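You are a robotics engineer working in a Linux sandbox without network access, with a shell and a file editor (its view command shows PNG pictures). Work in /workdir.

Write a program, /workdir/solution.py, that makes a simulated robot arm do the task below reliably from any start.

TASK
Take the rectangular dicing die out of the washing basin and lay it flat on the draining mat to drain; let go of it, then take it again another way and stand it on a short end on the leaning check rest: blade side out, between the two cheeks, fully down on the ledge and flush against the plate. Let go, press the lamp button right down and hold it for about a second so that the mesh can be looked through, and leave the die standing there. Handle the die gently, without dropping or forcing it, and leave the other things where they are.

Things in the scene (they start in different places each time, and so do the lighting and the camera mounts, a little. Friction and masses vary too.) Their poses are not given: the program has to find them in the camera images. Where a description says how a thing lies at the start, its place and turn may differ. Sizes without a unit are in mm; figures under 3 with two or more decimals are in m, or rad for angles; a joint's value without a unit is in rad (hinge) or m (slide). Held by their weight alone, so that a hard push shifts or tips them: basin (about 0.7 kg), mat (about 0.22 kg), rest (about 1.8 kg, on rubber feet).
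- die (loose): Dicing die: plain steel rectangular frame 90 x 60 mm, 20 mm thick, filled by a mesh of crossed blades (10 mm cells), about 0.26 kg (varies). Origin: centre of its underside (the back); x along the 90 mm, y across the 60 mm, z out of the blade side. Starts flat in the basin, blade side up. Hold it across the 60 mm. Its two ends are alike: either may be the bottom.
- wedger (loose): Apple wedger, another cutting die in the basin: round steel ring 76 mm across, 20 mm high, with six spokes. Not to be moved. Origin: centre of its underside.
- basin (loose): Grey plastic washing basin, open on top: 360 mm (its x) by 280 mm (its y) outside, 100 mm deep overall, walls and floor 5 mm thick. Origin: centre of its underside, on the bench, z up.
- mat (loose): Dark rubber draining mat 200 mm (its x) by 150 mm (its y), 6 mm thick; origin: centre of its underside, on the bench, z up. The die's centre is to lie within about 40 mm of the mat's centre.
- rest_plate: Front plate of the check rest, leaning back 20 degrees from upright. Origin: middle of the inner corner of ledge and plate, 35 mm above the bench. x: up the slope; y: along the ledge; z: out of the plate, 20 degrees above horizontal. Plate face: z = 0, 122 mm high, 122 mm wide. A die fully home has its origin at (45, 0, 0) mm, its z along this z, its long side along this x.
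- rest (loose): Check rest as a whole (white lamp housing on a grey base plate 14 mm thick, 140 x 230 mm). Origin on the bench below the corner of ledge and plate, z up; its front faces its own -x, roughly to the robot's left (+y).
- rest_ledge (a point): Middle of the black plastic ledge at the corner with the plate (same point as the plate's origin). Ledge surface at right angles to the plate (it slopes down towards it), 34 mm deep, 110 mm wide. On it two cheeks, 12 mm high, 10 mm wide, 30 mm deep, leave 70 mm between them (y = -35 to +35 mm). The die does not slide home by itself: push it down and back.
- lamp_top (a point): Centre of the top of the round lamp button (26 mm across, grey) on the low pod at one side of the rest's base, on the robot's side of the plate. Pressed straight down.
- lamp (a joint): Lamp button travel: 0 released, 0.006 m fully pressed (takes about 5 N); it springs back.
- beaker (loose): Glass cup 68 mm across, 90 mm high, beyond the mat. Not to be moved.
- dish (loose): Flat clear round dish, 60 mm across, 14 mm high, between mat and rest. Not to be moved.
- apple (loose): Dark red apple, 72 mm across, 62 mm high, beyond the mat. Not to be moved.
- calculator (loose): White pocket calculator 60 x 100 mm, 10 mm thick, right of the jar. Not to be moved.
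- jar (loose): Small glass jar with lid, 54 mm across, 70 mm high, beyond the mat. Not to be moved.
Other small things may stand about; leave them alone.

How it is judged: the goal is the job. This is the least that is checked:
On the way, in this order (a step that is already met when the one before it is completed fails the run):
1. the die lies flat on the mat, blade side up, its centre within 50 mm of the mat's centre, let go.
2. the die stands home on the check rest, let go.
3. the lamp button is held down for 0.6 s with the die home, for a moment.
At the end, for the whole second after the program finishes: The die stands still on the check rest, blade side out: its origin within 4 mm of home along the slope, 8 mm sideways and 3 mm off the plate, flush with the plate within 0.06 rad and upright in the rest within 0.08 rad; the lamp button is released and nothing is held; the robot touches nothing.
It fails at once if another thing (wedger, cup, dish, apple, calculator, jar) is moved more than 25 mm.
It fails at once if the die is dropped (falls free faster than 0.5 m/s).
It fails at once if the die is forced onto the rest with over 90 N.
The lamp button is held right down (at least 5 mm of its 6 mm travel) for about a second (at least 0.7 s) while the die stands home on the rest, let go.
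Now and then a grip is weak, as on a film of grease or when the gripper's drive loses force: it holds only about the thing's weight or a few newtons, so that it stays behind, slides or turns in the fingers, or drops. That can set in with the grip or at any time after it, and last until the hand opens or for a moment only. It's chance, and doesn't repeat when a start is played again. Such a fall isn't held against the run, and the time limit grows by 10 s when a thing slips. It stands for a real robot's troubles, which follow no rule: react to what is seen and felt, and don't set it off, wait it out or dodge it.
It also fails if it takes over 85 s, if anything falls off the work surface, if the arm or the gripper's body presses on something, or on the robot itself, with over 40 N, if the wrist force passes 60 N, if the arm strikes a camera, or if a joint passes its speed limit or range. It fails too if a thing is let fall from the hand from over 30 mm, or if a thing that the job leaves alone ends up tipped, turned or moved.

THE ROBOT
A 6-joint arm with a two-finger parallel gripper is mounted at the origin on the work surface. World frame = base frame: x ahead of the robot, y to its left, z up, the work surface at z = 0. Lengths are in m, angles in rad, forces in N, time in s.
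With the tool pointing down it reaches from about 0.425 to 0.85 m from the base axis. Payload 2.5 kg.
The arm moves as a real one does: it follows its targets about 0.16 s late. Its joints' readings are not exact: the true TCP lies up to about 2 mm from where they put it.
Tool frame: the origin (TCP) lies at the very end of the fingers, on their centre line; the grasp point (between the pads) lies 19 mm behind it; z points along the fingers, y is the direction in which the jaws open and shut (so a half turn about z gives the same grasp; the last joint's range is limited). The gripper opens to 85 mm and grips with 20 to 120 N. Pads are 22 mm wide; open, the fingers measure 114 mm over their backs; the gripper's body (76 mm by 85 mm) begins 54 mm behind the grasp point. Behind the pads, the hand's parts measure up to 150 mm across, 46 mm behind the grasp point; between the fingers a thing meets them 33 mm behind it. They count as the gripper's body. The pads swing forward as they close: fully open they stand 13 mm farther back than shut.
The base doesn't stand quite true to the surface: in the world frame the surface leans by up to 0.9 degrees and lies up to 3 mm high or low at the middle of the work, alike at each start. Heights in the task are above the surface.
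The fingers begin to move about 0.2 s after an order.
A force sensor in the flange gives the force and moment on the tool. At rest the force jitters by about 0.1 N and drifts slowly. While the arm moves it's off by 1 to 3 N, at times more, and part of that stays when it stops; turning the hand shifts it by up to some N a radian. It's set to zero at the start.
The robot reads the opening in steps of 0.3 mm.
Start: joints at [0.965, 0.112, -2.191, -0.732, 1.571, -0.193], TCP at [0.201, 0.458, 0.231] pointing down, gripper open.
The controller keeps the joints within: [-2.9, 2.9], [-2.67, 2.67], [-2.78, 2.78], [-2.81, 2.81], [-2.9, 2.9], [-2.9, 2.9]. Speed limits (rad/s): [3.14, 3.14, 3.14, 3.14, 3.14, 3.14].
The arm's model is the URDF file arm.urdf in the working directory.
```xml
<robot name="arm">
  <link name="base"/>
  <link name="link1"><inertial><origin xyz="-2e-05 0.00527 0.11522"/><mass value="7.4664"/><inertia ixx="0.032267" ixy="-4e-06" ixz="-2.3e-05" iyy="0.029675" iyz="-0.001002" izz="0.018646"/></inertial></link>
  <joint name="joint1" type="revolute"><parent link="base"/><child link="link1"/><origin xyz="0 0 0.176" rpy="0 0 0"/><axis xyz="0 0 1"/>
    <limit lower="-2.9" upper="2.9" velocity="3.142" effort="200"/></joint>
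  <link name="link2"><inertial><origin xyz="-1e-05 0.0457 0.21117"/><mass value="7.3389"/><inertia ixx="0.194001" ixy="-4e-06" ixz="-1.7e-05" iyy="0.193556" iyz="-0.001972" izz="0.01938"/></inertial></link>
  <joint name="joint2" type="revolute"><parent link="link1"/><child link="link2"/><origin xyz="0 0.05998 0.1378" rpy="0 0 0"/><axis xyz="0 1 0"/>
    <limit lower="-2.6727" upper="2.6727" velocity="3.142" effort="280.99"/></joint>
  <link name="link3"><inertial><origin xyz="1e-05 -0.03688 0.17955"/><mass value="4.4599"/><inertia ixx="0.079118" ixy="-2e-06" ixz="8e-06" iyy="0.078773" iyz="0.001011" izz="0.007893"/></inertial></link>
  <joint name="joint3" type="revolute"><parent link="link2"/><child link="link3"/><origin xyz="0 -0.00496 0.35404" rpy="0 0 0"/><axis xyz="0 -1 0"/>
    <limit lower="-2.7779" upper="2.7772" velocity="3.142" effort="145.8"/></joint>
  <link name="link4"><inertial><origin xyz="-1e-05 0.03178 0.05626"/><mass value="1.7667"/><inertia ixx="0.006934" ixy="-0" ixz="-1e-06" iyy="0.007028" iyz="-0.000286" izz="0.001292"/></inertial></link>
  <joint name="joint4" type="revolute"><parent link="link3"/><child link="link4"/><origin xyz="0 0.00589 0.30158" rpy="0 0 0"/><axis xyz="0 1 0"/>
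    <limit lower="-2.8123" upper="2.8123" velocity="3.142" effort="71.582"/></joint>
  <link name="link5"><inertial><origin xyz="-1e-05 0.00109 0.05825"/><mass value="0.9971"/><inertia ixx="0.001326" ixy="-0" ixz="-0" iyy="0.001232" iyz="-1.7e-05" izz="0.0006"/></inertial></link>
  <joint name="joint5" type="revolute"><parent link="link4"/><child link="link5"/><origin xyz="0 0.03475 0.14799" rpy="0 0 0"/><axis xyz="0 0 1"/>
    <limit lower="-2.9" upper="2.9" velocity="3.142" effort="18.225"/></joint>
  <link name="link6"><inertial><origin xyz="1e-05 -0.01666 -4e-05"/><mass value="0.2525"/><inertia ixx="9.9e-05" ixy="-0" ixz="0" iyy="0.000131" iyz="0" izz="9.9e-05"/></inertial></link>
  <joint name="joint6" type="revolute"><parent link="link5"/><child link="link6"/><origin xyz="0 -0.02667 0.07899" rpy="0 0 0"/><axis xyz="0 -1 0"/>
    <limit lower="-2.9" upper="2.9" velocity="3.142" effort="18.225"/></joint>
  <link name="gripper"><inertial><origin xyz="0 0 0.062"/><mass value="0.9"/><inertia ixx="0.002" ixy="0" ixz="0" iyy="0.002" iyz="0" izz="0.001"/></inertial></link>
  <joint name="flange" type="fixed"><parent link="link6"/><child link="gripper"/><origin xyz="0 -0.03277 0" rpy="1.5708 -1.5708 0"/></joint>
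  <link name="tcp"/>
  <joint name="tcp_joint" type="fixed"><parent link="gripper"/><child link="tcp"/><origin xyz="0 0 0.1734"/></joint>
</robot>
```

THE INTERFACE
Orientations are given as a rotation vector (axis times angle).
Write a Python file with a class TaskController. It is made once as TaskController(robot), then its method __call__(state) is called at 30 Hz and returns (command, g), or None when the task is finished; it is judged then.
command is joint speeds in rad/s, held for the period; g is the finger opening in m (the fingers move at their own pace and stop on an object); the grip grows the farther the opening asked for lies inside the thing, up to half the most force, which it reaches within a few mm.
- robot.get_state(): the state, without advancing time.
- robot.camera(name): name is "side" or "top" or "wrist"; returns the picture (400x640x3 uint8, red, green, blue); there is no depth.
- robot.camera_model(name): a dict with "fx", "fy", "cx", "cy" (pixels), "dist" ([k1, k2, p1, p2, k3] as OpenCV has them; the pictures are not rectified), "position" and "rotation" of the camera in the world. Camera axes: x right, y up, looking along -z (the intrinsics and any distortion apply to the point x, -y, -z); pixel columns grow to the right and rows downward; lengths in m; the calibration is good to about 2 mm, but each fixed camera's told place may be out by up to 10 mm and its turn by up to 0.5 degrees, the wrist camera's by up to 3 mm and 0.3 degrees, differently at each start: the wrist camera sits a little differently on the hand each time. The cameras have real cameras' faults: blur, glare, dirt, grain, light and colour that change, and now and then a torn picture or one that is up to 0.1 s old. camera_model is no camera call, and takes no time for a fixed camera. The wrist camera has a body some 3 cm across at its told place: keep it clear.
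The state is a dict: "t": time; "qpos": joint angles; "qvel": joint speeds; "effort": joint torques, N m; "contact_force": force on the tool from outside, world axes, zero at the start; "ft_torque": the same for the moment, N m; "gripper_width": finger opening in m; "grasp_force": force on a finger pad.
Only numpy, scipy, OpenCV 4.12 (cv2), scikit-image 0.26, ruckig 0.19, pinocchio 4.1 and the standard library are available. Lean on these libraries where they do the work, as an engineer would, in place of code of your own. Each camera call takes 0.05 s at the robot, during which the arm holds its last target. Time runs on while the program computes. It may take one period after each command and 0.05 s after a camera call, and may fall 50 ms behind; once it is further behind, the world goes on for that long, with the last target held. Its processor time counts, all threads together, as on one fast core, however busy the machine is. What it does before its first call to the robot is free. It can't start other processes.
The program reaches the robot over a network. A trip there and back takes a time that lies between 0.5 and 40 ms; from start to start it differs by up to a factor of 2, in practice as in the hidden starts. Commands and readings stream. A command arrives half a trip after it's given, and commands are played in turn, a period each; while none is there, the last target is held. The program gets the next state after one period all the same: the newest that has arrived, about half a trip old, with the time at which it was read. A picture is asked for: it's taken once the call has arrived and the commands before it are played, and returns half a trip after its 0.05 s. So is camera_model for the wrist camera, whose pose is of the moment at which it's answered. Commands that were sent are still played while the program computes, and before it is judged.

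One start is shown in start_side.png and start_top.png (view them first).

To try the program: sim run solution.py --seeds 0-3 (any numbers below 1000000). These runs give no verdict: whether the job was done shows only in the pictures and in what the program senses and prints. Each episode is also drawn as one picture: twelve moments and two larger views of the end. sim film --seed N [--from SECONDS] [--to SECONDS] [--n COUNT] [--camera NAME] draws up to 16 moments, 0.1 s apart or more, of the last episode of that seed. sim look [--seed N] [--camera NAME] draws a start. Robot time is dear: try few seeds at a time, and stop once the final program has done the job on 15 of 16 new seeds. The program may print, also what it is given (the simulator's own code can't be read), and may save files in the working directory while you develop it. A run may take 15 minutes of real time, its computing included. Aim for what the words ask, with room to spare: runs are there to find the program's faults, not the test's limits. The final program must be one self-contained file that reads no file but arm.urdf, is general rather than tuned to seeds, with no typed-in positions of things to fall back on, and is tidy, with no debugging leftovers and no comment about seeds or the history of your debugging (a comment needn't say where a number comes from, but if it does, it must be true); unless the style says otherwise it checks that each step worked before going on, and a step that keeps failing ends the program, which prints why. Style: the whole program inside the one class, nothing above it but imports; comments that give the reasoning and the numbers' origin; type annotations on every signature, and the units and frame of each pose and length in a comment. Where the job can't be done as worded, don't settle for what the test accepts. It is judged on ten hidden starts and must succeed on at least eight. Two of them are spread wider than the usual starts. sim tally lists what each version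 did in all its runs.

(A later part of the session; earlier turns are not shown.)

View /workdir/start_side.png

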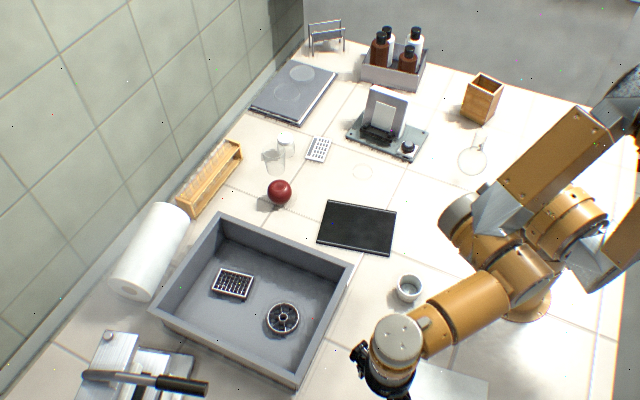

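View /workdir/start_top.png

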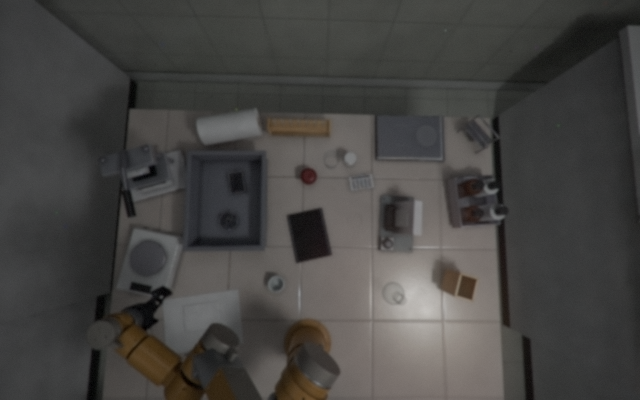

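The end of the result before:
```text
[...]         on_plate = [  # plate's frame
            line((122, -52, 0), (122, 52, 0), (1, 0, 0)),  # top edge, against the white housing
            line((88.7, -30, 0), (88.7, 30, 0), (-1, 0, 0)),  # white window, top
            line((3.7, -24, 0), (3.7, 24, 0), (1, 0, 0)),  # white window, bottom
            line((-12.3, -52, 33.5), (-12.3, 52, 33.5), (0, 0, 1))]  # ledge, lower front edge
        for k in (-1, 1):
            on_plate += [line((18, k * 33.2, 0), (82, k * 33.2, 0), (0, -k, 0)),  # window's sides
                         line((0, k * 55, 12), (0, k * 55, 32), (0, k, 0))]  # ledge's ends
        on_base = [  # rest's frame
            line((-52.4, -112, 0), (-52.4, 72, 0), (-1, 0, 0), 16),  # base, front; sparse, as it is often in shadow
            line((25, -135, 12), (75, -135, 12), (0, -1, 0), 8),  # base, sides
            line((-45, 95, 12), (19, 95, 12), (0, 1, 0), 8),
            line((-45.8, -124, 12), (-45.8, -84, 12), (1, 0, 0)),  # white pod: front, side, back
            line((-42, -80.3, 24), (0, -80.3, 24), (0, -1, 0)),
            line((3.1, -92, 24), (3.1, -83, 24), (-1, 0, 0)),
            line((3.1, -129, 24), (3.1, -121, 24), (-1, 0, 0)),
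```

```bash
cd /workdir && cat > cmp.py <<'E'
import pickle,cv2,numpy as np
log,pics,msgs=pickle.load(open('d/r_1799221413.83.pkl','rb'))
for t,m in msgs: print(round(t,1),m)
w=[p for p in pics if p['n']=='wrist']
print([(i,round(p['st']['t'],1),p['where'][-4:-1]) for i,p in enumerate(w)])
ims=[cv2.resize(w[i]['im'][100:400,170:470,::-1],None,fx=3,fy=3,interpolation=cv2.INTER_CUBIC) for i in (3,4,9,11)]
cv2.imwrite('a.png',np.vstack([np.hstack(ims[:2]),np.hstack(ims[2:])]))
E
python3 cmp.py
```

View /workdir/a.png

```text
3.4    rest [ 0.4815 -0.3462 -0.0004 -1.8709 -0.0115 -0.0071] 0.75
4.5    rest [ 0.4814 -0.3454 -0.0005 -1.8731 -0.0048 -0.0101] 0.78
7.1    die [ 0.4775  0.2819 -0.0003  2.5573 -0.0066 -0.0004] 1.00 n=36
9.3    die [ 0.4791  0.2829  0.0009  2.5589 -0.0061  0.0072] 1.00 n=9
12.2    die [ 0.4791  0.283   0.0126  2.5583 -0.0004  0.0132] 0.82 n=26
13.4    TEST: loosening
14.4 the die slipped out of the fingers; trying again
16.8    die [ 0.5176 -0.0403  0.0315  3.1133 -0.2268  0.0816] -0.01 n=36
16.8    die [ 0.5504 -0.0515  0.0212  1.5437 -0.1509 -0.6945] -0.07 n=350
16.8    die [ 0.4171 -0.1231  0.0505  1.5455  0.5471 -0.0097] -0.02 n=342
16.8    die [ 0.4424 -0.0479  0.0079  1.5514  0.1454  0.1377] 0.01 n=345
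19.5    die [ 0.4113 -0.039  -0.004   1.5075  0.0691  0.0385] -0.03 n=36
19.5    die [ 0.5094 -0.3479 -0.0066  1.2772  0.9274  0.0051] -0.19 n=221
19.5    die [ 0.5075 -0.0123  0.034   3.0396 -0.0949  0.1332] 0.00 n=328
19.5    die [ 0.3889 -0.2766  0.013   1.3081  0.1283 -0.0006] -0.20 n=233
22.3    die [ 0.4639 -0.0596 -0.0017  0.0002 -0.0156 -0.0219] 0.10 n=36
22.3    die [ 0.4431 -0.1151  0.0071  0.0347  0.0714 -0.1373] 0.34 n=330
22.3    die [ 0.5243 -0.0577  0.0179  3.0088  0.1012  0.2677] 0.01 n=308
22.3    die [ 0.444  -0.0758  0.033   3.106   0.05    0.1898] 0.10 n=305
25.8    die [ 0.4504  0.2412 -0.0013  1.484   0.0028  0.0067] 1.00 n=36
27.6    die [ 0.4508  0.2411 -0.0003  1.4867 -0.0014 -0.012 ] 1.00 n=9
28.6 the hand met something; trying again
30.7    die [ 0.4487  0.241  -0.0003  1.4848  0.0032 -0.0189] 0.99 n=9
33.7    die [ 0.4535  0.2518  0.0112  1.5019 -0.0383 -0.0126] -0.13 n=26
36.3    die [ 0.4747 -0.1035  0.1261  1.5751 -0.0314 -0.0013] 0.00 n=26
39.9    touch 0.0001256311590315251 [ 0.0003 -0.0003  0.0051  1.6329 -0.0054 -0.0016]
42.7    die [ 0.4814 -0.0904  0.0058  1.5712  0.0479 -0.0006] 0.84 n=9
42.7 the die lies on the mat
45.6    die [ 0.4788 -0.0775  0.013   1.5716  0.0253  0.0041] 0.08 n=26
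48.5    die [ 0.4772 -0.3648  0.1085  1.2909  1.1595  0.0177] 0.01 n=26
48.5 the die has shifted in the fingers; trying again
51.7    die [ 0.4791 -0.0995  0.1178  1.5698 -0.0403  0.0004] -0.11 n=26
54.0    touch 0.00025020547607973453 [ 0.      0.0006  0.0126  1.6225 -0.0013  0.    ]
57.2    rest [ 0.4816 -0.3459 -0.0003 -1.8711 -0.0101 -0.0077] 0.77
58.2    rest [ 0.4812 -0.3453 -0.0006 -1.876  -0.0044 -0.0119] 0.71
60.4    die [ 0.4804 -0.078   0.0023  1.5616  0.0243  0.0282] 0.76 n=9
63.3    die [ 0.4776 -0.0782  0.0142  1.5728  0.0416  0.0305] 0.09 n=26
66.3    die [ 0.4835 -0.3631  0.1013  1.3249  1.1884 -0.1156] 0.05 n=26
66.3 the die has shifted in the fingers; trying again
69.5    die [ 0.4814 -0.0805  0.1188  1.5814 -0.0273 -0.    ] -0.02 n=26
72.3    touch 0.00027166857745644646 [-0.0001  0.0004  0.009   1.6514 -0.0012  0.0008]
75.6    rest [ 0.4816 -0.346  -0.0005 -1.8714 -0.0098 -0.0076] 0.75
76.7    rest [ 0.4813 -0.3455 -0.0005 -1.8706 -0.0064 -0.0086] 0.66
78.8    die [ 0.4795 -0.0803  0.006   1.5795  0.0664  0.0203] 0.71 n=9
81.8    die [ 0.4798 -0.0938  0.0034  1.5795 -0.3201  0.0219] -0.10 n=26
82.3 the hand met something; trying again
84.3    die [ 0.4782 -0.0811  0.0027  1.5915  0.0596  0.0575] 0.73 n=9
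87.2    die [ 0.4762 -0.1094  0.0092  1.5954  0.0238  0.0633] -0.05 n=26
90.2    die [ 0.4743 -0.3766  0.0946  1.2682  0.9692  0.0025] -0.04 n=26
90.2 giving up: the die has shifted in the fingers
[(0, 3.3, ['job', 'measure_rest', 'look']), (1, 4.4, ['job', 'measure_rest', 'look']), (2, 6.9, ['job', 'find_die', 'look']), (3, 9.1, ['find_die', 'sight', 'look']), (4, 12.1, ['job', 'pick', 'look']), (5, 16.6, ['job', 'find_die', 'look']), (6, 19.4, ['job', 'find_die', 'look']), (7, 22.1, ['job', 'find_die', 'look']), (8, 25.6, ['job', 'find_die', 'look']), (9, 27.4, ['find_die', 'sight', 'look']), (10, 30.5, ['find_die', 'sight', 'look']), (11, 33.5, ['job', 'pick', 'look']), (12, 36.1, ['job', 'lay_on_mat', 'look']), (13, 42.5, ['find_die', 'sight', 'look']), (14, 45.4, ['job', 'pick', 'look']), (15, 48.3, ['job', 'stand_on_rest', 'look']), (16, 51.5, ['job', 'lay_on_mat', 'look']), (17, 57.0, ['job', 'measure_rest', 'look']), (18, 58.1, ['job', 'measure_rest', 'look']), (19, 60.2, ['find_die', 'sight', 'look']), (20, 63.2, ['job', 'pick', 'look']), (21, 66.2, ['job', 'stand_on_rest', 'look']), (22, 69.3, ['job', 'lay_on_mat', 'look']), (23, 75.4, ['job', 'measure_rest', 'look']), (24, 76.5, ['job', 'measure_rest', 'look']), (25, 78.6, ['find_die', 'sight', 'look']), (26, 81.6, ['job', 'pick', 'look']), (27, 84.2, ['find_die', 'sight', 'look']), (28, 87.1, ['job', 'pick', 'look']), (29, 90.1, ['job', 'stand_on_rest', 'look'])]
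```

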